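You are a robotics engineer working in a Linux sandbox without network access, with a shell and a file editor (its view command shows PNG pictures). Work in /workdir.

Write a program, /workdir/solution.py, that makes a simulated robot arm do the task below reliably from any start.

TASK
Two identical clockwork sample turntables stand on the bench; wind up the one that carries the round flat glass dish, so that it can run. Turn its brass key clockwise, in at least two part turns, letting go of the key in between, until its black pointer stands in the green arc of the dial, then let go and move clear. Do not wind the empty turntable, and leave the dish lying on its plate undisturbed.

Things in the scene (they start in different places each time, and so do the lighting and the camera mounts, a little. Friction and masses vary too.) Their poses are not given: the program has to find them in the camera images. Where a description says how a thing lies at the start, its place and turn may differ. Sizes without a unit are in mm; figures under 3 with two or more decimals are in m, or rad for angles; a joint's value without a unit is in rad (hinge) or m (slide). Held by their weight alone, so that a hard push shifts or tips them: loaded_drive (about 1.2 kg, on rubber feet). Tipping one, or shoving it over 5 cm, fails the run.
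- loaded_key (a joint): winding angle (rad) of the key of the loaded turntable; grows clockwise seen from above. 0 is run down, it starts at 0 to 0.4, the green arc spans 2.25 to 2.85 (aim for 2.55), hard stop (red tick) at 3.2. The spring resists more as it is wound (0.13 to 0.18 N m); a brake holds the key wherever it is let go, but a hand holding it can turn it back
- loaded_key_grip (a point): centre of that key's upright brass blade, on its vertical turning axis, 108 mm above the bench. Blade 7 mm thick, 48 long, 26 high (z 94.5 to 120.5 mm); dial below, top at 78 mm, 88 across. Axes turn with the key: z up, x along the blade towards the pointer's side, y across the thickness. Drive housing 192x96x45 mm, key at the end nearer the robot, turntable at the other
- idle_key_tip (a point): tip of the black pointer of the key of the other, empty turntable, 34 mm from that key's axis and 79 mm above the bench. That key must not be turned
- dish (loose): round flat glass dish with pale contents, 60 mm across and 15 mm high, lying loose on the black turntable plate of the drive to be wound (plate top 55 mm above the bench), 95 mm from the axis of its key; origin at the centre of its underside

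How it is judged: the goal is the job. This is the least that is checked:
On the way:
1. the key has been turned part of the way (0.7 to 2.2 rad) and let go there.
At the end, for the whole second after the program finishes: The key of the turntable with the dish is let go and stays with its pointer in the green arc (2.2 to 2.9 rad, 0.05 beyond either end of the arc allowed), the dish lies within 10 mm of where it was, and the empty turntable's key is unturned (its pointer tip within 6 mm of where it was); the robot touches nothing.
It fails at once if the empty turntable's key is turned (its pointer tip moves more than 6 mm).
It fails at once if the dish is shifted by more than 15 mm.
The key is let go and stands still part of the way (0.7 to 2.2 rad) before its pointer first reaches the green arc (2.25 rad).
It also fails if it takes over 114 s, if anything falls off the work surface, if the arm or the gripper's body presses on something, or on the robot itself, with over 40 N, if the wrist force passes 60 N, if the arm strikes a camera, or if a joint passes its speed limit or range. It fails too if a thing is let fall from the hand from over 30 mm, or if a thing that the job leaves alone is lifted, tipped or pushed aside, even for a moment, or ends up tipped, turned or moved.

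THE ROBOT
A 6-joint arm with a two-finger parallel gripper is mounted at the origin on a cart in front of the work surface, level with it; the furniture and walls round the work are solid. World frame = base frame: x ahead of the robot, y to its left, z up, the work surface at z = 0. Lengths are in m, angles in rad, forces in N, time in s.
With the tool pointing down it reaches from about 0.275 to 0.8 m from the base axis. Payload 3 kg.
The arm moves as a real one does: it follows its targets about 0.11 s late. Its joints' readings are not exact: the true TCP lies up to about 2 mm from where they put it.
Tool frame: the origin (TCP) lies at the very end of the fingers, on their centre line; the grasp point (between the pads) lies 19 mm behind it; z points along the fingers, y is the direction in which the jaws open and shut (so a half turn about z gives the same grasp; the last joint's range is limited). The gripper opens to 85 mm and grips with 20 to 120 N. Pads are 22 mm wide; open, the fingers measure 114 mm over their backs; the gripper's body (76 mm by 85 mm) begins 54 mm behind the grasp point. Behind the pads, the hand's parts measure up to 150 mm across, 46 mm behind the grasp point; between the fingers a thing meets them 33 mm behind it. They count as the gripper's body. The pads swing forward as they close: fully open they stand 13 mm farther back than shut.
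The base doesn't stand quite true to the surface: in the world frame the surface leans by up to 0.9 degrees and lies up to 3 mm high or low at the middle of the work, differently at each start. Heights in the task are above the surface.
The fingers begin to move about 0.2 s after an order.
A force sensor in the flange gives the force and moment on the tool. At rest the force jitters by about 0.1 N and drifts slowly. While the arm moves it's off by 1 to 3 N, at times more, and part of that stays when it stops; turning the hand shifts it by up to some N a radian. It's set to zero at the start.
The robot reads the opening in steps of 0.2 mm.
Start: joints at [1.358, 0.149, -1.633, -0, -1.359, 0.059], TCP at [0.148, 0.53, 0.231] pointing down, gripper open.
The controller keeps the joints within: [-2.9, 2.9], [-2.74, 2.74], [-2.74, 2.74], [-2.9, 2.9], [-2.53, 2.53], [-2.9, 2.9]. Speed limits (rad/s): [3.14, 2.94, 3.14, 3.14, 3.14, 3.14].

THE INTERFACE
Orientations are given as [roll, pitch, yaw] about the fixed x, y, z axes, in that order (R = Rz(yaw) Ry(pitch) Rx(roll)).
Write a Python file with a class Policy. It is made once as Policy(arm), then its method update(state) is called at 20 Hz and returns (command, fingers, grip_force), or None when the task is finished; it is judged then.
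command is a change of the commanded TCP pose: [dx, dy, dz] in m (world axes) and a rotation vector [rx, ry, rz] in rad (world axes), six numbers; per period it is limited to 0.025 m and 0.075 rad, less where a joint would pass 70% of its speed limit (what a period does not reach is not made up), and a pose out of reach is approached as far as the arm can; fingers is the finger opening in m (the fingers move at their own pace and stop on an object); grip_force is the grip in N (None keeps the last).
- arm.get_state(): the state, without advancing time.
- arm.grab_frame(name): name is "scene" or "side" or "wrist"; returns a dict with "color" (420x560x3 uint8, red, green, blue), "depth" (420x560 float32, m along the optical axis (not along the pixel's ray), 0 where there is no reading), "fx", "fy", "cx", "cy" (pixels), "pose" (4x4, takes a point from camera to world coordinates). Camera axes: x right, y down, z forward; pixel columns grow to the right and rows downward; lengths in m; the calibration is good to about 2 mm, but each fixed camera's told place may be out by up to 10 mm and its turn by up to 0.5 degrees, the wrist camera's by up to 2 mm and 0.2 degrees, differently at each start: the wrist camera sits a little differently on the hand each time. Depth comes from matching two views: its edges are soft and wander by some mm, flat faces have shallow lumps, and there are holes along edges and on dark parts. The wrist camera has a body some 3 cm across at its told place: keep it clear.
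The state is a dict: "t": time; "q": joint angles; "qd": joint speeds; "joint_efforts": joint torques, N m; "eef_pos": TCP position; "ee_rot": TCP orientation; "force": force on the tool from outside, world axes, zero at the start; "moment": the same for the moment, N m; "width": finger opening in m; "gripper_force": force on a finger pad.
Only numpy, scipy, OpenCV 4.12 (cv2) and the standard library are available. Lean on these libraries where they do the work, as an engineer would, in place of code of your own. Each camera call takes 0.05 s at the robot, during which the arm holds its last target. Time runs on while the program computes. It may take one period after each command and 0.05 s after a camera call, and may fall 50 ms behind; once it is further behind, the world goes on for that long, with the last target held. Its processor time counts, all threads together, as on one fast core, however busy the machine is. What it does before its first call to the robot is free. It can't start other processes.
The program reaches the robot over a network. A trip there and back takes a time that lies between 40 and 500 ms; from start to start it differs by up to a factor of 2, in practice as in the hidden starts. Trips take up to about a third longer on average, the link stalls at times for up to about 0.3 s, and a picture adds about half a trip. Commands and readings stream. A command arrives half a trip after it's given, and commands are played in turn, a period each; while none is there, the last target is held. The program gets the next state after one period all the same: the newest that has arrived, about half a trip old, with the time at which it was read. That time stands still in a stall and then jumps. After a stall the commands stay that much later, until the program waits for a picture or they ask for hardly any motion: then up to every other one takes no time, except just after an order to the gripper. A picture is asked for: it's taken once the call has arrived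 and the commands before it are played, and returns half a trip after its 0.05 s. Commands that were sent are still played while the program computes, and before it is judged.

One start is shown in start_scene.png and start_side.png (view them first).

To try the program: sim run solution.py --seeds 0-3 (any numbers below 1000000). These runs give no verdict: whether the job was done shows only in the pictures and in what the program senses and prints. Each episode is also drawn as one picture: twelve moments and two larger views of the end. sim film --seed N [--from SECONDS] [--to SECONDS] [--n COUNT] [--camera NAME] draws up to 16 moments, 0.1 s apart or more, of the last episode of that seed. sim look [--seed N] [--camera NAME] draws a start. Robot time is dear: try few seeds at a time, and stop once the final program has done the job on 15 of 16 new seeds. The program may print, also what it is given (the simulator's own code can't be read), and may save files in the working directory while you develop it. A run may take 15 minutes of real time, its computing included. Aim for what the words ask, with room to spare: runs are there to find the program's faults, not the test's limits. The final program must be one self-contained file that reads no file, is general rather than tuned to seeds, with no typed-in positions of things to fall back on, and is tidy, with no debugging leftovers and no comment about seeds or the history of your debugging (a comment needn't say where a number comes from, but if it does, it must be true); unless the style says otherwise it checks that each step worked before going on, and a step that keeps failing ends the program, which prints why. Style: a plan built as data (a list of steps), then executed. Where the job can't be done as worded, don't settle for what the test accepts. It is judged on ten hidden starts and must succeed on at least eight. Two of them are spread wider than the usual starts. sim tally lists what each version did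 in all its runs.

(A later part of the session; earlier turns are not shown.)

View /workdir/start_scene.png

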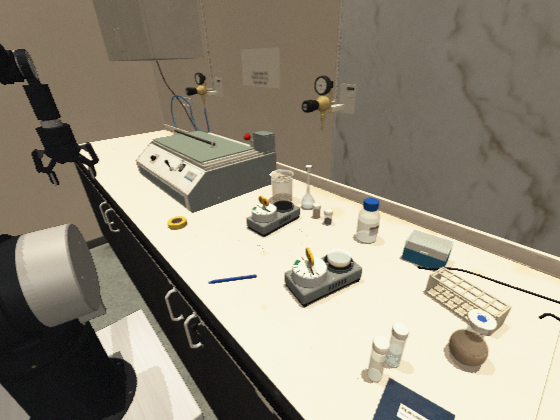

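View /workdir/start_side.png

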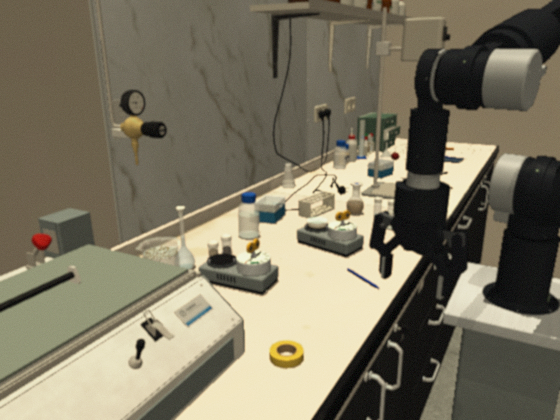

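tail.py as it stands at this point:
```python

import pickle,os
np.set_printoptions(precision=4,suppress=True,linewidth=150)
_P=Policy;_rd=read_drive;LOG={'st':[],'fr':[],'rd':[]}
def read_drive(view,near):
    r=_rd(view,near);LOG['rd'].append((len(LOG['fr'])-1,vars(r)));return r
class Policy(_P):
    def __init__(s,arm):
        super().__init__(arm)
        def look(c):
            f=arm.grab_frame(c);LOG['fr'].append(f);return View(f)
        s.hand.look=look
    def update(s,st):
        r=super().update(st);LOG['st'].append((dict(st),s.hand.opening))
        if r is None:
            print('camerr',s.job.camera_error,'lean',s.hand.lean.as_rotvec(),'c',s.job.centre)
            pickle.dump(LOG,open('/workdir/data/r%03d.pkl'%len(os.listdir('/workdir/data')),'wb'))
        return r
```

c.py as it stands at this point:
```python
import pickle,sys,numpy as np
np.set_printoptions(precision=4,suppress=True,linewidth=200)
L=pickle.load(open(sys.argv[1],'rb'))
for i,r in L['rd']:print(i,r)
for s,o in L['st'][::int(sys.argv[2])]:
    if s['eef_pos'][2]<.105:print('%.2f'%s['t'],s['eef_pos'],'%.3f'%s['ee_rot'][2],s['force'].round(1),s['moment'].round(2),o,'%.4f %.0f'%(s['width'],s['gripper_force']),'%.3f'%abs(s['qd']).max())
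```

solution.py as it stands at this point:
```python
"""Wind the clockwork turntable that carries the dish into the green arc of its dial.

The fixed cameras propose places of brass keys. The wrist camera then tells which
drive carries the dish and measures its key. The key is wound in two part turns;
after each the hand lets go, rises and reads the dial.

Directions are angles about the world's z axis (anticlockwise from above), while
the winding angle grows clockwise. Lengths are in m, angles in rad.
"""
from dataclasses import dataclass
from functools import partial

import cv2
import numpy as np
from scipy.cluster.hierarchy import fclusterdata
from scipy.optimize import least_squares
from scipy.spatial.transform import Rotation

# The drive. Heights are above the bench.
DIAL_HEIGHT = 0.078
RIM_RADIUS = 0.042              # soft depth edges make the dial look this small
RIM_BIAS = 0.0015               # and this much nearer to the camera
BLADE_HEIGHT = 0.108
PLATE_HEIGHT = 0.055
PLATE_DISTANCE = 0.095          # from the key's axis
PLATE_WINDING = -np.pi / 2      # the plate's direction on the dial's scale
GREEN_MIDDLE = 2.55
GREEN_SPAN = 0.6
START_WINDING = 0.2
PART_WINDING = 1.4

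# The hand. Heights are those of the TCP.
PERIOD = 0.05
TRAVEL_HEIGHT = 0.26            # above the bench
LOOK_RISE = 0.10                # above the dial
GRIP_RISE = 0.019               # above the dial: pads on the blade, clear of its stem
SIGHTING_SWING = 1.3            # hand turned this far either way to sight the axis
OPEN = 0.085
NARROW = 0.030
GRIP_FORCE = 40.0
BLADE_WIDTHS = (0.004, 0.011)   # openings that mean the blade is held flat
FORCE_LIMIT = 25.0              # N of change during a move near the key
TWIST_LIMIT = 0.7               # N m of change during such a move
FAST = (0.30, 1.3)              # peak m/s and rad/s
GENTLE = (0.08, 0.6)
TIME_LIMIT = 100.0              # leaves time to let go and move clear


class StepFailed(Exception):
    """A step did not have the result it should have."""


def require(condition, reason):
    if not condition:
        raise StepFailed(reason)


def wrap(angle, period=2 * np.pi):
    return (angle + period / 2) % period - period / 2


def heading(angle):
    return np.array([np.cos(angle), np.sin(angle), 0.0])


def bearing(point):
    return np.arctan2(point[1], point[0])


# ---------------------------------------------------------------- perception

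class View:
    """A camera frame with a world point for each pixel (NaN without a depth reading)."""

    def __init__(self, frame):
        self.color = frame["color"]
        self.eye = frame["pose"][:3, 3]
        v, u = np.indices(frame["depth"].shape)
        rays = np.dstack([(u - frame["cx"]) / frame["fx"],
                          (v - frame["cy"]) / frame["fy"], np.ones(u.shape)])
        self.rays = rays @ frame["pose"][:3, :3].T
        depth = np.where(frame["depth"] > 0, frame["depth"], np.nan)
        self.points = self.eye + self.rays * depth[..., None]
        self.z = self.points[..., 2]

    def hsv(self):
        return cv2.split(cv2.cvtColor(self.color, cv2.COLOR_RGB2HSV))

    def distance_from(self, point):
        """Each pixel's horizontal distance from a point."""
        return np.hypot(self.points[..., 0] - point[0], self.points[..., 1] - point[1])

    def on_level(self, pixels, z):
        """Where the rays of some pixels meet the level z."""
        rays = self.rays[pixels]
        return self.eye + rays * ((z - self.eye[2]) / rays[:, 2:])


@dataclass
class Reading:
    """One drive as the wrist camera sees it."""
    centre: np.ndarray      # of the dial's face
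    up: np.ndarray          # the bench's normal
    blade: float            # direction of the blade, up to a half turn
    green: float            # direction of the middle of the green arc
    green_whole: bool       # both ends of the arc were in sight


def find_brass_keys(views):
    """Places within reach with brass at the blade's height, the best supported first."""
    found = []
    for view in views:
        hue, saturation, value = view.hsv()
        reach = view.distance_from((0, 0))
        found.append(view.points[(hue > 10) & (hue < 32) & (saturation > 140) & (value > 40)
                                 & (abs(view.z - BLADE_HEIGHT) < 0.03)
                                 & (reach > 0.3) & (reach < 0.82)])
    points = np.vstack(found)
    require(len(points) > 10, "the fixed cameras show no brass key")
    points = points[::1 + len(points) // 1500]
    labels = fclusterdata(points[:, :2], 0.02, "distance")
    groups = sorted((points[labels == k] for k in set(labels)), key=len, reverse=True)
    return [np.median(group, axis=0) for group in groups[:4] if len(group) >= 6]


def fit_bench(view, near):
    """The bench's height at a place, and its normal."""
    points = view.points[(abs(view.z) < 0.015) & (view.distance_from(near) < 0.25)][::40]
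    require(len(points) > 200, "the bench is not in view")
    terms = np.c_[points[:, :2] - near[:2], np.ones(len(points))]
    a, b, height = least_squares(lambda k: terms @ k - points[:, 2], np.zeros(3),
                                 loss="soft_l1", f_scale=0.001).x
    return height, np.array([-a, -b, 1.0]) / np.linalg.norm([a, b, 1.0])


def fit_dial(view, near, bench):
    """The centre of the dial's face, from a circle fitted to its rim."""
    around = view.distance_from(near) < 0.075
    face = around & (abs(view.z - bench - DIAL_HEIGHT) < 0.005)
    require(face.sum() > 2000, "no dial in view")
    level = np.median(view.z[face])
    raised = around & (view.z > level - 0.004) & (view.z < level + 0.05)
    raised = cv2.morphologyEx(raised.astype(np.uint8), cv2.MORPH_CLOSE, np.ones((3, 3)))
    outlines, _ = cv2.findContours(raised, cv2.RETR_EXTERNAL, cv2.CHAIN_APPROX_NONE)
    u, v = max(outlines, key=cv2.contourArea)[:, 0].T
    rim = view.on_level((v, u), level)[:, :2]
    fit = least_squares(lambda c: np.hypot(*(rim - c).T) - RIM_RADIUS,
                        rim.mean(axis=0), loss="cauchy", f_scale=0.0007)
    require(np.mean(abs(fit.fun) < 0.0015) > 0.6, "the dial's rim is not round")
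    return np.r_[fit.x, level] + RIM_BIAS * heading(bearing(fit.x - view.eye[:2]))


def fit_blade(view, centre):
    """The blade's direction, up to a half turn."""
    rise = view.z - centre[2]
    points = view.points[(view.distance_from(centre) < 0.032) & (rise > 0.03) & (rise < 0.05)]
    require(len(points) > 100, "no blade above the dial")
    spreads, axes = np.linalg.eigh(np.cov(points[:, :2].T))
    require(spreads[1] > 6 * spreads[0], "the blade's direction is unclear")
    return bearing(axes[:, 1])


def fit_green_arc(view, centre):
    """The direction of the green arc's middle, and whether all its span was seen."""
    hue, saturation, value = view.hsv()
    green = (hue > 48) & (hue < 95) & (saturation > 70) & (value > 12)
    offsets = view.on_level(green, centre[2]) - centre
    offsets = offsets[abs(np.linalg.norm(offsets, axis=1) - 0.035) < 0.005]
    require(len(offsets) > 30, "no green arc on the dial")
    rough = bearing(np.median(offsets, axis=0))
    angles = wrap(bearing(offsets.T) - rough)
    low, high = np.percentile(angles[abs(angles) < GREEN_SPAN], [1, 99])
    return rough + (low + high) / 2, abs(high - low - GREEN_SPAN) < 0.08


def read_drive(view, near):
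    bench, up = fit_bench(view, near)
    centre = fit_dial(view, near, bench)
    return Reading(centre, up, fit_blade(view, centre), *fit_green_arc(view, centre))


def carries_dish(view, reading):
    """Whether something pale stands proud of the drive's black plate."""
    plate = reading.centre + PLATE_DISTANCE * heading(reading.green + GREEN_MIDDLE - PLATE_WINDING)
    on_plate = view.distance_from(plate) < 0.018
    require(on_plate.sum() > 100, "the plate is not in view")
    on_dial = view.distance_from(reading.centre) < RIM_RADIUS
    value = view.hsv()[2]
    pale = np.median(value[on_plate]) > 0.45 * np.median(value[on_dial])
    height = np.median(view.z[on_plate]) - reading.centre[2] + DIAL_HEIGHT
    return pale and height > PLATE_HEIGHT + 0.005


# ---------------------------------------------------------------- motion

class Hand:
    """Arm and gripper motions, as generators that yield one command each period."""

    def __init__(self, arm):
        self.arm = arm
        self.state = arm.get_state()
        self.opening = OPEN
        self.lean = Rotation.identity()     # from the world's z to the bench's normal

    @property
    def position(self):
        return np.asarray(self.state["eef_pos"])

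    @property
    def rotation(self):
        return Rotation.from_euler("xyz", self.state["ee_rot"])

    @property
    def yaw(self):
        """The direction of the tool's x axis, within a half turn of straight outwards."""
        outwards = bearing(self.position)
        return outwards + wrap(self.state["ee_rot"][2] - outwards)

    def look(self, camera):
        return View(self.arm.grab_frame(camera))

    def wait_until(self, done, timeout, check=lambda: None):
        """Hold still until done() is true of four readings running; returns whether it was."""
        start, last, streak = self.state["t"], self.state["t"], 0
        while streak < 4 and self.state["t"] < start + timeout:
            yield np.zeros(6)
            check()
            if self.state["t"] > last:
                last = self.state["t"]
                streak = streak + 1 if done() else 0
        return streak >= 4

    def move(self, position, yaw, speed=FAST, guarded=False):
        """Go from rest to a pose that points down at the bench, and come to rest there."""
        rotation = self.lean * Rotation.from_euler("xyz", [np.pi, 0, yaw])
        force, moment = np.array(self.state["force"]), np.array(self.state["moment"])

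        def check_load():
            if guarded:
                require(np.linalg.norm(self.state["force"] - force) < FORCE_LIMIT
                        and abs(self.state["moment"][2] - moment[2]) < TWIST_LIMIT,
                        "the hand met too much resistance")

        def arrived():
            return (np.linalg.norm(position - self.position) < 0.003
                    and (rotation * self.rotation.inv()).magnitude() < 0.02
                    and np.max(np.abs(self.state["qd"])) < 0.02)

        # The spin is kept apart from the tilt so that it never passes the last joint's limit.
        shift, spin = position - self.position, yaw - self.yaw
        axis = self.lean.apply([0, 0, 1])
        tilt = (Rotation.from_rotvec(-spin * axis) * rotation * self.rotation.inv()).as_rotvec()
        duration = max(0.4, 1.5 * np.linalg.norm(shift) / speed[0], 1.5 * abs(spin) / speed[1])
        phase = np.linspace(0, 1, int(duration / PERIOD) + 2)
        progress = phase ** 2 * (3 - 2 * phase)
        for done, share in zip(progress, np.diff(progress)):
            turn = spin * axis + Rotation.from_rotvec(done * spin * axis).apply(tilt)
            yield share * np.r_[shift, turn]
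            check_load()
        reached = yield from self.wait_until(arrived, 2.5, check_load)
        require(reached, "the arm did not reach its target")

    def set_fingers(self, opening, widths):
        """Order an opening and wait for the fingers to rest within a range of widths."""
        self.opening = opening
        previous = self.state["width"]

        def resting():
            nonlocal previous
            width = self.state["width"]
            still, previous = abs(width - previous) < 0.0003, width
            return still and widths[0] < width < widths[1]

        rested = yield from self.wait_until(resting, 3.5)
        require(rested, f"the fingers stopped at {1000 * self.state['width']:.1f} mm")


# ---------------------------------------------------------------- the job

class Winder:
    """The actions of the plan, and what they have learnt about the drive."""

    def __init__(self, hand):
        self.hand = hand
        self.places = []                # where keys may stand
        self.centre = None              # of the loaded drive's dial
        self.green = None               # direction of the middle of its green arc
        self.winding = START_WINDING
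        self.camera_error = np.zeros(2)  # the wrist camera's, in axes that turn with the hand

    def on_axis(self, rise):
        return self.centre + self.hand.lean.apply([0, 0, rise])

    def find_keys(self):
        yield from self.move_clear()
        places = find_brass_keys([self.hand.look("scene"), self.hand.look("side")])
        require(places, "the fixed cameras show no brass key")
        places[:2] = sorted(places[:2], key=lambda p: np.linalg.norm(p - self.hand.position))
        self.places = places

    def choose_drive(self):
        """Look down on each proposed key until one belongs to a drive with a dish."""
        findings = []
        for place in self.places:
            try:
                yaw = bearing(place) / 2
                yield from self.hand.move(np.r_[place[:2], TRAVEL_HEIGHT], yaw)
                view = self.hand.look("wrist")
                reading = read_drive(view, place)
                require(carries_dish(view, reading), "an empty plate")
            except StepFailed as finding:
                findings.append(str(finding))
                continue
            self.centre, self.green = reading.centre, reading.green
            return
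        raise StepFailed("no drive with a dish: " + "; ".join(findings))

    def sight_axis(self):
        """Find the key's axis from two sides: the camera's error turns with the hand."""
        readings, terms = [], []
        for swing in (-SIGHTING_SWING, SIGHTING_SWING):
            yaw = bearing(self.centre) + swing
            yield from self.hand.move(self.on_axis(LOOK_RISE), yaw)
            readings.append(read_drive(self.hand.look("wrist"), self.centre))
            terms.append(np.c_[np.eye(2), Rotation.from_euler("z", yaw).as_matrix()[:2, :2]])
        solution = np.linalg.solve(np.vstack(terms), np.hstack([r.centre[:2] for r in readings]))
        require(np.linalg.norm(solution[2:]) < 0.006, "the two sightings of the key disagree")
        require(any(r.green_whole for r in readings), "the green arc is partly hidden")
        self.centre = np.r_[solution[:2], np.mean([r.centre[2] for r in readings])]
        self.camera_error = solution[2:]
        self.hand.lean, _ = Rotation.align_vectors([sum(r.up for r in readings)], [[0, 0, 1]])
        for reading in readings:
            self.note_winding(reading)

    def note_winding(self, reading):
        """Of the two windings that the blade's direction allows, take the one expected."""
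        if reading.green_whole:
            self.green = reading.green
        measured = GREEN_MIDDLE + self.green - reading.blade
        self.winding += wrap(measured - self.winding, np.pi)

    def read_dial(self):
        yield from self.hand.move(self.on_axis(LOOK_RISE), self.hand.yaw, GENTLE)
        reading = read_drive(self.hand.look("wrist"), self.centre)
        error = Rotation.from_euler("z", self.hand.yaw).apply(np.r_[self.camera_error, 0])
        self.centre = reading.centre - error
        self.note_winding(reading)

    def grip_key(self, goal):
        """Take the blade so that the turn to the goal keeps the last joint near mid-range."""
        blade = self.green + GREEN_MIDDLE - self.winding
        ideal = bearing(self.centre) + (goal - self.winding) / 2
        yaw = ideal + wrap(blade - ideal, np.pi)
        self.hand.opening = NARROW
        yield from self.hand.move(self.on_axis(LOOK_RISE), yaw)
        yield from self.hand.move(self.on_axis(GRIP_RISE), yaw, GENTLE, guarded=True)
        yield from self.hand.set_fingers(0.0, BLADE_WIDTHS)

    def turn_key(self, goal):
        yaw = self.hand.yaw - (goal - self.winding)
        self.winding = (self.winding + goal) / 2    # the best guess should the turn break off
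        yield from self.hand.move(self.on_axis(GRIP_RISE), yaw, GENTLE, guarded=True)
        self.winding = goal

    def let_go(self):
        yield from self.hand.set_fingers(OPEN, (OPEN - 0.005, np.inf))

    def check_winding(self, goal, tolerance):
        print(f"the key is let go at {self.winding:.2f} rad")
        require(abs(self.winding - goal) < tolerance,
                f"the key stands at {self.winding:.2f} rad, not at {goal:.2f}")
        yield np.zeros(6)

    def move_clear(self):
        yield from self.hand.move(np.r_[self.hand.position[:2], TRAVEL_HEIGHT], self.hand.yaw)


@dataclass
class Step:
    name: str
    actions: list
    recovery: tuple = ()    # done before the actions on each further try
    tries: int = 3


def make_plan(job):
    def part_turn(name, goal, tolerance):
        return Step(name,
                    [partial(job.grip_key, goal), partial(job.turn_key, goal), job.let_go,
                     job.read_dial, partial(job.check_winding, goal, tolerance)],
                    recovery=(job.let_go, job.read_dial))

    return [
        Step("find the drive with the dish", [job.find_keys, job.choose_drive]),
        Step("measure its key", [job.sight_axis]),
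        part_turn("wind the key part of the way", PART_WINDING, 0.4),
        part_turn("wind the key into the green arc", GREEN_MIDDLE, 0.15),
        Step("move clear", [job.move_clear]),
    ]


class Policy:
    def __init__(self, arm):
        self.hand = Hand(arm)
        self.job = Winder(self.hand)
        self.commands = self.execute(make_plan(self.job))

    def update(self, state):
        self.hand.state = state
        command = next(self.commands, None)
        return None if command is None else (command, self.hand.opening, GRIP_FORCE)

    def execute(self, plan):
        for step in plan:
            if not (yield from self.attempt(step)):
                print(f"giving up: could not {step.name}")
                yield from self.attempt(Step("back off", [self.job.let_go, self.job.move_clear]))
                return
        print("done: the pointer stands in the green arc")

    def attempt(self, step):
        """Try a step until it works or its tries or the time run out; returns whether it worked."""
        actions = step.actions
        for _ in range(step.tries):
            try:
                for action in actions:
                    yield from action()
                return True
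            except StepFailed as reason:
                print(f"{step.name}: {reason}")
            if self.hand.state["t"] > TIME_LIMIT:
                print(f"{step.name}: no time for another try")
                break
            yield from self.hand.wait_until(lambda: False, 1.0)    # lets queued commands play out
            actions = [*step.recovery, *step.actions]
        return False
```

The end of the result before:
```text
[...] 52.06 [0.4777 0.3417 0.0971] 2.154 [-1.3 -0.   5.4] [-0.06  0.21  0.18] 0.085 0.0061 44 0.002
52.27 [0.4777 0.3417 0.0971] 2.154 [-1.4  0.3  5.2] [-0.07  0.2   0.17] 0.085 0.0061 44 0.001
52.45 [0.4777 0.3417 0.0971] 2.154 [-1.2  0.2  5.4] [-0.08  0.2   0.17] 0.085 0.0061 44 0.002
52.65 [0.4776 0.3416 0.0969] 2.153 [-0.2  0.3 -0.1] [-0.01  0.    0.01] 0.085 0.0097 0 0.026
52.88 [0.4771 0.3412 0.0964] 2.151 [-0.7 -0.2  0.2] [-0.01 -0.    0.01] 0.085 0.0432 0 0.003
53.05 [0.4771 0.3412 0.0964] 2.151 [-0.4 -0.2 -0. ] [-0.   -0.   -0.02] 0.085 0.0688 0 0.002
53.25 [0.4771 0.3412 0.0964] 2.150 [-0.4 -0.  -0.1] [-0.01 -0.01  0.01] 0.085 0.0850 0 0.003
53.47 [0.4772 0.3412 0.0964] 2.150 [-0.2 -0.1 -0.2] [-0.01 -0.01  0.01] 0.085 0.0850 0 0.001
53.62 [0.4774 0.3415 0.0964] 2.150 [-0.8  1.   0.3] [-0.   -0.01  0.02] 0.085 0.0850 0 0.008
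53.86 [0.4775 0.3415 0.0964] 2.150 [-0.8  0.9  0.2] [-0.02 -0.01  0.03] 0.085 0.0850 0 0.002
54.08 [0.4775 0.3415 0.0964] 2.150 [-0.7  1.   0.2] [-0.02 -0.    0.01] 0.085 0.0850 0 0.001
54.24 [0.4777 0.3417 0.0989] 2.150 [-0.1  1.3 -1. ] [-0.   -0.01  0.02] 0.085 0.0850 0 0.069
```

```bash
cd /workdir; python3 - <<'E'
s=open('solution.py').read()
a=s.index('class Hand:');b=s.index('    def look(self')
s=s[:a]+'''class Hand:
    """Arm and gripper motions, as generators that yield one command each period.

    Moves start from the commanded pose, not the measured one: the joints stick for
    a while just short of their targets, and that error must not add up.
    """

    def __init__(self, arm):
        self.arm = arm
        self.state = arm.get_state()
        self.opening = OPEN
        self.lean = Rotation.identity()     # from the world's z to the bench's normal
        self.position, self.rotation = self.measured_pose()     # as commanded

    def measured_pose(self):
        return np.array(self.state["eef_pos"]), Rotation.from_euler("xyz", self.state["ee_rot"])

    @property
    def yaw(self):
        """The direction of the tool's x axis, within a half turn of straight outwards."""
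        outwards = bearing(self.position)
        return outwards + wrap(bearing(self.rotation.apply([1, 0, 0])) - outwards)

    def at_rest_within(self, tolerance):
        position, rotation = self.measured_pose()
        return (np.linalg.norm(self.position - position) < tolerance
                and (self.rotation * rotation.inv()).magnitude() < 0.02
                and np.max(np.abs(self.state["qd"])) < 0.02)

'''+s[b:]
a=s.index('        def arrived():');b=s.index('        # The spin is kept')
s=s[:a]+s[b:]
a=s.index('            yield share * np.r_[shift, turn]');b=s.index('    def set_fingers')
s=s[:a]+'''            self.position = self.position + share * shift
            self.rotation = Rotation.from_rotvec(share * turn) * self.rotation
            yield share * np.r_[shift, turn]
            check_load()
        if not (yield from self.wait_until(partial(self.at_rest_within, 0.004), 3.0, check_load)):
            self.position, self.rotation = self.measured_pose()
            raise StepFailed("the arm did not reach its target")

    def settle(self):
        """Give the joints time to creep the last of the way to their targets."""
        yield from self.wait_until(partial(self.at_rest_within, 0.0004), 2.5)
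        require(self.at_rest_within(0.002), "the arm did not settle on its target")

'''+s[b:]
s=s.replace('''guarded=True)
        yield from self.hand.set_fingers(0.0''','''guarded=True)
        yield from self.hand.settle()
        yield from self.hand.set_fingers(0.0''')
s=s.replace('''    def check_winding(self, goal, tolerance):
        print(f"the key is let go at {self.winding:.2f} rad")
        require(abs(self.winding - goal) < tolerance,
                f"the key stands at {self.winding:.2f} rad, not at {goal:.2f}")
        yield np.zeros(6)
''','''    def key_stands_at(self, goal, tolerance):
        print(f"the key is let go at {self.winding:.2f} rad (wanted: {goal:.2f})")
        return abs(self.winding - goal) < tolerance
''')
a=s.index('@dataclass\nclass Step');b=s.index('    return [\n        Step("find')
s=s[:a]+'''@dataclass
class Step:
    name: str
    actions: list           # each raises StepFailed if it goes wrong
    check: Callable = None  # whether the step's result is right
    recovery: tuple = ()    # leads back to a known state after an action went wrong
    tries: int = 3


def make_plan(job):
    def part_turn(name, goal, tolerance):
        release = (job.let_go, job.read_dial)
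        return Step(name, [partial(job.grip_key, goal), partial(job.turn_key, goal), *release],
                    check=partial(job.key_stands_at, goal, tolerance), recovery=release)

'''+s[b:]
a=s.index('        actions = step.actions\n')
s=s[:a]+'''        actions, tries = step.actions, step.tries
        while tries > 0:
            try:
                for action in actions:
                    yield from action()
                if step.check is None or step.check():
                    return True
                tries -= actions is step.actions
                actions = step.actions
            except StepFailed as reason:
                print(f"{step.name}: {reason}")
                tries -= 1
                actions = step.recovery or step.actions
                yield from self.hand.wait_until(lambda: False, 1.0)    # queued commands play out
            if self.hand.state["t"] > TIME_LIMIT:
                print(f"{step.name}: no time for another try")
                break
        return False
'''
s=s.replace("from functools import partial\n","from functools import partial\nfrom typing import Callable\n").replace("TIME_LIMIT = 100.0              # leaves time to let go and move clear","LAST_TRY = 88.0                 # s: later, a try could not finish in the time allowed").replace("TIME_LIMIT","LAST_TRY")
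open('solution.py','w').write(s)
t=open('tail.py').read()
t=t.replace("append((dict(st),s.hand.opening))","append((dict(st,cmd=s.hand.position.copy()),s.hand.opening))")
t=t.replace("    def update(s,st):","""        nw=s.job.note_winding
        def note(r):
            nw(r);print('  read',round(s.hand.state['t'],1),s.job.centre,'green %.3f wind %.3f'%(r.green,s.job.winding),r.green_whole)
        s.job.note_winding=note
    def update(s,st):""")
open('tail.py','w').write(t)
E
sed -i "s/s\['eef_pos'\],'%.3f'/((s['eef_pos']-s['cmd'])*1e3).round(1),'%.3f'/; s/^for i,r.*//" c.py
cat solution.py tail.py > dev.py; sim run dev.py --seeds 2-3; python3 c.py data/r005.pkl 6; python3 c.py data/r006.pkl 6
```

```text
seed 2: ran (48.43 s)
  peaks (forces smoothed over 0.04 s; joint_speed as a share of its limit): {'wrist_N': 9.97, 'joint_speed': 0.4}
  printed:
      read 13.0 [0.4804 0.3386 0.0785] green 2.169 wind 0.279 True
      read 13.0 [0.4804 0.3386 0.0785] green 2.147 wind 0.261 True
      read 29.2 [0.4798 0.3392 0.0785] green 2.160 wind 1.415 True
    the key is let go at 1.41 rad (wanted: 1.40)
      read 44.6 [0.4798 0.3396 0.0785] green 2.160 wind 2.542 True
    the key is let go at 2.54 rad (wanted: 2.55)
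    done: the pointer stands in the green arc
    camerr [-0.0017 -0.001 ] lean [0.0114 0.0006 0.    ] c [0.4798 0.3396 0.0785]
seed 3: ran (46.21 s)
  peaks (forces smoothed over 0.04 s; joint_speed as a share of its limit): {'wrist_N': 15.34, 'joint_speed': 0.4}
  printed:
      read 14.7 [0.5161 0.007  0.0751] green 2.315 wind 0.261 True
      read 14.7 [0.5161 0.007  0.0751] green 2.297 wind 0.233 True
      read 29.1 [0.5159 0.0075 0.0751] green 2.305 wind 1.412 True
    the key is let go at 1.41 rad (wanted: 1.40)
      read 42.9 [0.5158 0.0082 0.075 ] green 2.310 wind 2.559 True
    the key is let go at 2.56 rad (wanted: 2.55)
    done: the pointer stands in the green arc
    camerr [-0.     -0.0004] lean [ 0.0076 -0.0125  0.    ] c [0.5158 0.0082 0.075 ]
seed 2 drawn, picture: /workdir/pics/film_7_2.png
seed 3 drawn, picture: /workdir/pics/film_7_3.png
2 run
18.34 [-0.  -0.4  2.8] 1.472 [ 0.7 -0.2 -0.4] [-0.01 -0.01 -0.  ] 0.03 0.0299 0 0.054
18.60 [ 0.  -0.   0.5] 1.472 [ 0.1 -0.9 -1. ] [-0.02  0.01 -0.01] 0.03 0.0299 0 0.002
18.93 [ 0.1 -0.   0.5] 1.472 [ 0.1 -0.6 -1. ] [-0.02  0.01  0.01] 0.03 0.0299 0 0.002
19.23 [ 0.1 -0.   0.5] 1.472 [-0.1 -0.7 -1.2] [-0.02  0.01 -0.  ] 0.03 0.0299 0 0.001
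19.51 [ 0.1 -0.   0.5] 1.472 [ 0.2 -1.  -1. ] [-0.03  0.01  0.  ] 0.03 0.0299 0 0.003
19.84 [ 0.1 -0.   0.5] 1.472 [ 0.3 -0.6 -0.9] [-0.03  0.01  0.  ] 0.03 0.0299 0 0.002
20.13 [ 0.1 -0.   0.5] 1.472 [ 0.2 -0.7 -1. ] [-0.02  0.01 -0.  ] 0.03 0.0299 0 0.002
20.43 [0.1 0.6 0.5] 1.473 [-0.6 -0.1 -1.1] [-0.01  0.03 -0.  ] 0.03 0.0299 0 0.005
20.73 [0.1 0.7 0.5] 1.473 [-0.4 -0.3 -1.1] [-0.02  0.02 -0.  ] 0.03 0.0299 0 0.002
21.03 [0.1 0.7 0.5] 1.473 [-0.  -0.1 -1. ] [-0.02  0.02 -0.  ] 0.03 0.0299 0 0.001
21.34 [0.1 0.7 0.5] 1.473 [-0.1 -0.4 -1.4] [-0.02  0.02  0.  ] 0.0 0.0299 0 0.002
21.64 [0.1 0.7 0.5] 1.473 [-0.3 -0.3 -1.2] [-0.01  0.02 -0.  ] 0.0 0.0299 0 0.002
21.91 [0.1 0.7 0.6] 1.473 [-3.2 -0.   6.1] [ 0.01  0.62 -0.07] 0.0 0.0061 44 0.001
22.21 [0.1 0.7 0.6] 1.473 [-3.2 -0.4  6.1] [ 0.02  0.63 -0.06] 0.0 0.0061 44 0.002
22.51 [0.1 0.7 0.6] 1.473 [-3.6 -0.1  6.2] [ 0.04  0.62 -0.06] 0.0 0.0061 44 0.002
22.81 [0.1 0.7 0.6] 1.441 [-3.   0.5  6.2] [0.03 0.47 0.15] 0.0 0.0061 44 0.207
23.12 [0.1 0.7 0.6] 1.354 [-0.7 -0.3  4.8] [-0.05  0.04  0.14] 0.0 0.0061 44 0.370
23.44 [0.3 0.7 0.6] 1.209 [ 1.  -1.5  4.2] [-0.27 -0.18  0.13] 0.0 0.0061 44 0.499
23.69 [0.4 0.7 0.6] 1.074 [ 0.5 -3.   4.6] [-0.52 -0.28  0.13] 0.0 0.0061 44 0.556
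24.01 [0.5 0.6 0.6] 0.902 [ 2.7 -5.6  4. ] [-0.96 -0.5   0.14] 0.0 0.0061 44 0.550
24.34 [0.7 0.6 0.6] 0.710 [ 2.7 -7.6  3.3] [-1.43 -0.55  0.12] 0.0 0.0061 44 0.553
24.62 [0.7 0.6 0.6] 0.558 [ 3.3 -7.5  3.1] [-1.29 -0.63  0.13] 0.0 0.0061 44 0.486
24.94 [0.8 0.5 0.6] 0.421 [ 2.1 -7.5  3.5] [-1.26 -0.31  0.13] 0.0 0.0061 44 0.358
25.23 [0.8 0.4 0.6] 0.338 [ 2.4 -6.6  2.2] [-1.26 -0.45  0.13] 0.0 0.0061 43 0.191
25.52 [0.8 0.4 0.6] 0.310 [ 2.5 -8.   2.4] [-1.35 -0.47  0.12] 0.0 0.0061 43 0.015
25.83 [0.8 0.4 0.6] 0.309 [ 2.2 -7.9  2.5] [-1.36 -0.47  0.11] 0.085 0.0061 43 0.001
26.14 [0.8 0.4 0.6] 0.309 [ 2.2 -8.1  2.2] [-1.35 -0.47  0.12] 0.085 0.0061 43 0.002
26.44 [-0.2  0.5 -0.2] 0.307 [ 0.1 -1.1 -0.7] [-0.02  0.   -0.01] 0.085 0.0381 0 0.006
26.74 [-0.2  0.5 -0.2] 0.306 [ 0.2 -1.1 -0.7] [-0.02  0.   -0.02] 0.085 0.0809 0 0.002
27.03 [-0.2  0.5 -1.1] 0.305 [ 0.5 -1.3 -0.6] [-0.02 -0.   -0.01] 0.085 0.0850 0 0.001
27.34 [  0.    0.2 -13.5] 0.306 [ 0.5 -1.6 -0.9] [-0.03  0.01 -0.01] 0.085 0.0850 0 0.001
27.62 [ -1.8   0.2 -33.9] 0.306 [ 0.9 -1.8 -2. ] [-0.03  0.02 -0.01] 0.085 0.0850 0 0.094
32.08 [-0.1 -0.4  6.6] 0.301 [ 0.1 -1.2 -0.9] [-0.02  0.   -0.01] 0.03 0.0299 0 0.089
32.38 [ 0.1 -0.4  0.6] 0.300 [-0.6 -1.7 -1. ] [-0.03  0.01 -0.  ] 0.03 0.0299 0 0.002
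32.67 [ 0.1 -0.4  0.6] 0.300 [-0.6 -1.7 -0.9] [-0.03  0.04 -0.01] 0.03 0.0299 0 0.002
32.95 [ 0.1 -0.4  0.6] 0.300 [-0.6 -1.7 -0.7] [-0.03  0.01 -0.01] 0.03 0.0299 0 0.002
33.25 [ 0.1 -0.4  0.6] 0.300 [-0.7 -1.6 -0.9] [-0.02  0.02 -0.01] 0.03 0.0299 0 0.002
33.57 [ 0.1 -0.4  0.6] 0.300 [-0.5 -1.8 -0.9] [-0.02  0.03 -0.01] 0.03 0.0299 0 0.001
33.88 [ 0.1 -0.4  0.6] 0.300 [-0.8 -1.6 -1.1] [-0.02  0.02 -0.02] 0.03 0.0299 0 0.002
34.18 [0.1 0.2 0.6] 0.302 [-0.1 -1.4 -0.3] [-0.02  0.02 -0.01] 0.03 0.0299 0 0.005
34.48 [0.1 0.5 0.6] 0.302 [ 0.1 -1.2 -0.6] [-0.01  0.01 -0.01] 0.03 0.0299 0 0.002
34.73 [0.1 0.5 0.6] 0.302 [ 0.2 -1.4 -0.4] [-0.02  0.01 -0.  ] 0.03 0.0299 0 0.002
35.08 [0.1 0.5 0.6] 0.302 [ 0.1 -1.2 -0.6] [-0.02  0.02 -0.01] 0.0 0.0299 0 0.002
35.34 [0.1 0.5 0.6] 0.302 [ 0.1 -1.1 -0.6] [-0.02  0.02 -0.01] 0.0 0.0299 0 0.003
35.68 [0.1 0.5 0.6] 0.302 [ 0.2 -1.1 -0.6] [-0.02  0.01 -0.01] 0.0 0.0091 0 0.001
35.98 [0.2 0.3 0.7] 0.302 [ 1.3 -7.2  4.3] [-1.13 -0.15  0.06] 0.0 0.0061 44 0.003
36.27 [0.2 0.3 0.7] 0.302 [ 1.6 -7.2  4.5] [-1.12 -0.14  0.05] 0.0 0.0061 44 0.001
36.58 [0.2 0.3 0.7] 0.289 [ 1.5 -7.2  4.3] [-1.15 -0.16  0.12] 0.0 0.0061 44 0.137
36.88 [0.2 0.3 0.7] 0.215 [ 0.8 -8.4  4.4] [-1.26 -0.18  0.12] 0.0 0.0061 44 0.334
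37.18 [0.2 0.3 0.7] 0.088 [ 1.6 -8.1  4.3] [-1.41 -0.2   0.13] 0.0 0.0061 44 0.474
37.48 [0.2 0.3 0.7] -0.067 [ 1.6 -9.5  5.2] [-1.51 -0.17  0.14] 0.0 0.0061 44 0.540
37.75 [0.2 0.3 0.7] -0.222 [-0.  -9.8  5.4] [-1.65 -0.07  0.14] 0.0 0.0061 45 0.584
38.07 [0.2 0.3 0.7] -0.410 [  0.2 -11.2   7.4] [-1.82  0.04  0.14] 0.0 0.0061 45 0.570
38.36 [0.2 0.3 0.7] -0.570 [ -1.8 -11.6   7.7] [-1.96  0.19  0.14] 0.0 0.0061 45 0.505
38.65 [0.2 0.2 0.7] -0.704 [ -2.1 -12.4   9.7] [-2.1   0.34  0.14] 0.0 0.0061 45 0.390
38.98 [0.2 0.2 0.7] -0.803 [ -3.4 -12.3  10.2] [-2.18  0.46  0.13] 0.0 0.0061 45 0.200
39.28 [0.1 0.2 0.7] -0.833 [ -3.2 -12.6  10.2] [-2.22  0.5   0.14] 0.0 0.0061 45 0.013
39.58 [0.2 0.2 0.7] -0.833 [ -3.  -12.8  10.5] [-2.21  0.49  0.13] 0.085 0.0061 45 0.002
39.88 [0.2 0.2 0.7] -0.833 [ -3.1 -12.8  10.4] [-2.22  0.5   0.14] 0.085 0.0061 45 0.002
40.18 [-0.1  0.7  0.4] -0.835 [-0.4 -2.1 -0.6] [-0.02  0.02 -0.02] 0.085 0.0368 0 0.007
40.47 [-0.1  0.7  0.4] -0.836 [-0.2 -2.1 -0.8] [-0.02  0.02 -0.01] 0.085 0.0777 0 0.003
40.74 [-0.1  0.7  0.2] -0.837 [-0.7 -2.  -0.7] [-0.03  0.01 -0.01] 0.085 0.0850 0 0.003
41.08 [  0.1   0.8 -10.1] -0.837 [-0.5 -2.1 -0.7] [-0.03  0.02 -0.01] 0.085 0.0850 0 0.002
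41.36 [  0.3   0.9 -30.4] -0.837 [-0.1 -2.2 -0.6] [-0.02  0.   -0.02] 0.085 0.0850 0 0.012
17.85 [ 0.5 -0.5  0.7] 1.293 [-0.2 -0.6  0.4] [-0.01 -0.   -0.01] 0.03 0.0299 0 0.011
18.07 [ 0.6 -0.4  0.6] 1.293 [-0.3 -0.6  0.4] [ 0.   -0.01 -0.01] 0.03 0.0299 0 0.003
18.38 [ 0.6 -0.4  0.6] 1.293 [-0.  -0.6  0.5] [-0.01 -0.   -0.  ] 0.03 0.0299 0 0.001
18.70 [ 0.6 -0.4  0.6] 1.293 [-0.3 -0.5  0.4] [-0.01 -0.01 -0.  ] 0.03 0.0299 0 0.002
18.97 [0.  0.4 0.6] 1.295 [0.1 0.5 0.3] [-0.01 -0.01 -0.  ] 0.03 0.0299 0 0.004
19.35 [-0.   0.5  0.6] 1.295 [-0.1  0.   0.3] [-0.01 -0.   -0.01] 0.03 0.0299 0 0.001
19.64 [-0.   0.5  0.6] 1.295 [-0.1  0.4  0.1] [ 0.01  0.01 -0.  ] 0.03 0.0299 0 0.001
19.94 [-0.   0.5  0.6] 1.295 [-0.1  0.5  0.2] [-0. -0.  0.] 0.03 0.0299 0 0.002
20.22 [-0.   0.5  0.6] 1.295 [-0.3  0.2  0.5] [-0.01 -0.    0.  ] 0.03 0.0299 0 0.003
20.54 [-0.   0.5  0.6] 1.295 [0.2 0.2 0.1] [-0. -0.  0.] 0.0 0.0299 0 0.002
20.82 [-0.   0.5  0.6] 1.295 [-0.2  0.4  0.2] [-0.02 -0.    0.01] 0.0 0.0299 0 0.001
21.12 [-0.   0.5  0.6] 1.295 [-0.2  0.1  0.3] [-0.   -0.01  0.  ] 0.0 0.0299 0 0.001
21.43 [0.2 0.5 0.6] 1.295 [ 2.7 -3.4  5.2] [-0.63 -0.37 -0.05] 0.0 0.0061 45 0.002
21.74 [0.2 0.5 0.6] 1.295 [ 2.7 -3.6  5.1] [-0.67 -0.4  -0.05] 0.0 0.0061 45 0.001
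21.97 [0.2 0.5 0.6] 1.295 [ 2.4 -3.5  5.4] [-0.66 -0.4  -0.06] 0.0 0.0061 45 0.002
22.34 [0.2 0.5 0.6] 1.288 [ 3.  -4.   5.3] [-0.64 -0.44  0.12] 0.0 0.0061 45 0.110
22.62 [0.2 0.5 0.6] 1.228 [ 3.2 -4.5  5. ] [-0.67 -0.61  0.13] 0.0 0.0061 45 0.309
22.88 [0.2 0.5 0.6] 1.138 [ 4.5 -4.5  4.5] [-0.7  -0.82  0.13] 0.0 0.0061 45 0.287
23.24 [0.3 0.5 0.6] 0.975 [ 6.  -4.9  4. ] [-0.79 -1.16  0.13] 0.0 0.0061 44 0.535
23.49 [0.4 0.5 0.6] 0.833 [ 5.1 -7.4  5. ] [-1.13 -1.05  0.12] 0.0 0.0061 45 0.578
23.80 [0.3 0.5 0.6] 0.649 [ 4.9 -6.9  5.9] [-1.01 -1.01  0.12] 0.0 0.0061 45 0.581
24.14 [0.4 0.5 0.6] 0.455 [ 5.8 -6.4  5.2] [-1.09 -1.04  0.14] 0.0 0.0061 45 0.523
24.40 [0.4 0.5 0.6] 0.328 [ 4.1 -7.5  4.4] [-1.1  -1.    0.12] 0.0 0.0061 45 0.433
24.75 [0.3 0.5 0.6] 0.205 [ 2.8 -6.9  4.9] [-1.13 -0.91  0.12] 0.0 0.0061 45 0.249
25.04 [0.3 0.5 0.6] 0.160 [ 3.8 -7.4  4.9] [-1.21 -0.92  0.13] 0.0 0.0061 45 0.046
25.32 [0.3 0.5 0.6] 0.157 [ 3.7 -7.5  4.5] [-1.21 -0.92  0.12] 0.085 0.0061 45 0.002
25.62 [0.3 0.5 0.6] 0.157 [ 3.8 -7.7  4.4] [-1.21 -0.91  0.13] 0.085 0.0061 45 0.002
25.91 [0.3 0.5 0.6] 0.157 [ 3.9 -7.5  4.5] [-1.21 -0.93  0.13] 0.085 0.0061 45 0.002
26.23 [-0.3  0.6  0.2] 0.156 [-0.9 -2.1  0.2] [ 0.01 -0.   -0.  ] 0.085 0.0331 0 0.005
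26.52 [-0.3  0.7  0.2] 0.156 [-1.1 -2.  -0.6] [ 0.02 -0.02 -0.02] 0.085 0.0744 0 0.002
26.81 [-0.3  0.7  0.2] 0.156 [-1.6 -2.3 -0.2] [ 0.02 -0.   -0.02] 0.085 0.0850 0 0.002
27.13 [-0.3  0.7 -7.7] 0.156 [-1.3 -2.4 -0.3] [ 0.02 -0.01 -0.02] 0.085 0.0850 0 0.001
27.43 [ -0.    0.6 -26.8] 0.156 [-1.8 -1.9  0.1] [ 0.01 -0.02 -0.03] 0.085 0.0850 0 0.003
27.75 [ -1.7  -0.4 -50. ] 0.156 [-1.  -0.5 -0.1] [-0.   -0.   -0.02] 0.085 0.0850 0 0.090
33.02 [0.1 0.2 1.2] 0.153 [-1.3 -1.1  0.4] [-0.01 -0.01 -0.01] 0.03 0.0299 0 0.021
33.34 [0.1 0.3 0.6] 0.153 [-1.7 -1.4  0.4] [-0.01 -0.02 -0.02] 0.03 0.0299 0 0.002
33.62 [0.1 0.3 0.6] 0.153 [-1.5 -1.5  0.3] [-0.01 -0.02 -0.02] 0.03 0.0299 0 0.001
33.94 [0.1 0.3 0.6] 0.153 [-1.4 -1.5  0.3] [-0.   -0.02 -0.01] 0.03 0.0299 0 0.002
34.23 [0.1 0.3 0.6] 0.153 [-1.5 -1.4  0.4] [-0.01 -0.02 -0.03] 0.03 0.0299 0 0.002
34.47 [0.1 0.3 0.6] 0.153 [-1.3 -1.2  0.5] [-0.   -0.02 -0.02] 0.03 0.0299 0 0.001
34.82 [0.1 0.3 0.6] 0.153 [-1.5 -1.4  0.3] [-0.   -0.01 -0.03] 0.03 0.0299 0 0.001
35.14 [0.1 0.3 0.6] 0.153 [-1.6 -1.4  0.4] [-0.   -0.   -0.04] 0.03 0.0299 0 0.003
35.46 [0.1 0.3 0.6] 0.153 [-1.7 -1.3  0.4] [-0.   -0.02 -0.01] 0.03 0.0299 0 0.002
35.73 [0.1 0.3 0.6] 0.153 [-1.5 -1.6  0.3] [-0.01 -0.01 -0.03] 0.03 0.0299 0 0.001
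36.05 [0.1 0.3 0.6] 0.153 [-1.5 -1.5  0.4] [-0.   -0.01 -0.03] 0.0 0.0299 0 0.003
36.35 [0.1 0.3 0.6] 0.153 [-1.4 -1.3  0.4] [ 0.   -0.02 -0.02] 0.0 0.0299 0 0.002
36.66 [0.1 0.3 0.6] 0.153 [-1.5 -1.3  0.1] [ 0.01 -0.01 -0.03] 0.0 0.0104 0 0.003
36.95 [0.2 0.1 0.6] 0.153 [-1.  -8.7  6.7] [-1.47 -0.    0.1 ] 0.0 0.0061 44 0.002
37.24 [0.2 0.1 0.6] 0.153 [-0.8 -8.7  6.7] [-1.46 -0.    0.1 ] 0.0 0.0061 44 0.002
37.55 [0.2 0.1 0.6] 0.153 [-0.8 -8.5  6.7] [-1.47 -0.    0.1 ] 0.0 0.0061 44 0.001
37.82 [0.2 0.1 0.6] 0.120 [-0.7 -9.   6.9] [-1.47 -0.02  0.14] 0.0 0.0061 44 0.218
38.14 [0.2 0.1 0.6] 0.054 [-1.3 -8.7  5.9] [-1.44 -0.03  0.13] 0.0 0.0061 44 0.252
38.42 [0.2 0.1 0.6] -0.057 [-1.3 -9.3  6.9] [-1.43 -0.06  0.13] 0.0 0.0061 44 0.467
38.74 [0.2 0.1 0.6] -0.224 [-1.6 -7.8  6.5] [-1.39 -0.11  0.14] 0.0 0.0061 44 0.556
38.98 [0.2 0.1 0.6] -0.365 [-0.8 -7.7  6.1] [-1.37 -0.14  0.15] 0.0 0.0061 44 0.582
39.34 [0.2 0.1 0.6] -0.576 [-1.  -8.2  6.3] [-1.33 -0.22  0.15] 0.0 0.0061 44 0.562
39.65 [0.2 0.1 0.6] -0.742 [-0.4 -7.6  6.1] [-1.29 -0.3   0.15] 0.0 0.0061 44 0.486
39.95 [0.2 0.1 0.6] -0.872 [-1.  -7.3  6. ] [-1.29 -0.34  0.15] 0.0 0.0061 44 0.356
40.24 [0.2 0.1 0.6] -0.954 [-0.4 -7.3  6.1] [-1.3  -0.37  0.15] 0.0 0.0061 44 0.184
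40.54 [0.2 0.1 0.6] -0.979 [-0.6 -6.7  4.9] [-1.3  -0.39  0.16] 0.0 0.0061 44 0.010
40.83 [0.2 0.1 0.6] -0.979 [-0.7 -6.8  4.9] [-1.29 -0.39  0.14] 0.085 0.0061 44 0.002
41.09 [0.2 0.1 0.6] -0.979 [-0.7 -6.4  4.8] [-1.29 -0.41  0.14] 0.085 0.0061 44 0.001
41.44 [0.1 0.3 0.6] -0.979 [-3.7  0.4 -0.7] [ 0.05  0.05 -0.01] 0.085 0.0097 0 0.021
41.75 [0.1 0.3 0.5] -0.982 [-2.4  0.1 -0.2] [ 0.01 -0.05  0.  ] 0.085 0.0554 0 0.009
42.05 [-0.1  0.1 -0.3] -0.982 [-2.6 -0.3 -0.6] [-0.   -0.03 -0.02] 0.085 0.0850 0 0.002
42.35 [-0.1  0.2 -4. ] -0.982 [-2.6 -0.3 -0.4] [-0.01 -0.03 -0.01] 0.085 0.0850 0 0.001
42.65 [ -0.5   1.  -20.1] -0.981 [-2.3 -0.4  0.7] [-0.   -0.01 -0.01] 0.085 0.0850 0 0.003
42.96 [ -1.8   0.4 -42.7] -0.981 [-2.8 -0.8  0.1] [-0.   -0.03 -0.  ] 0.085 0.0850 0 0.054
```

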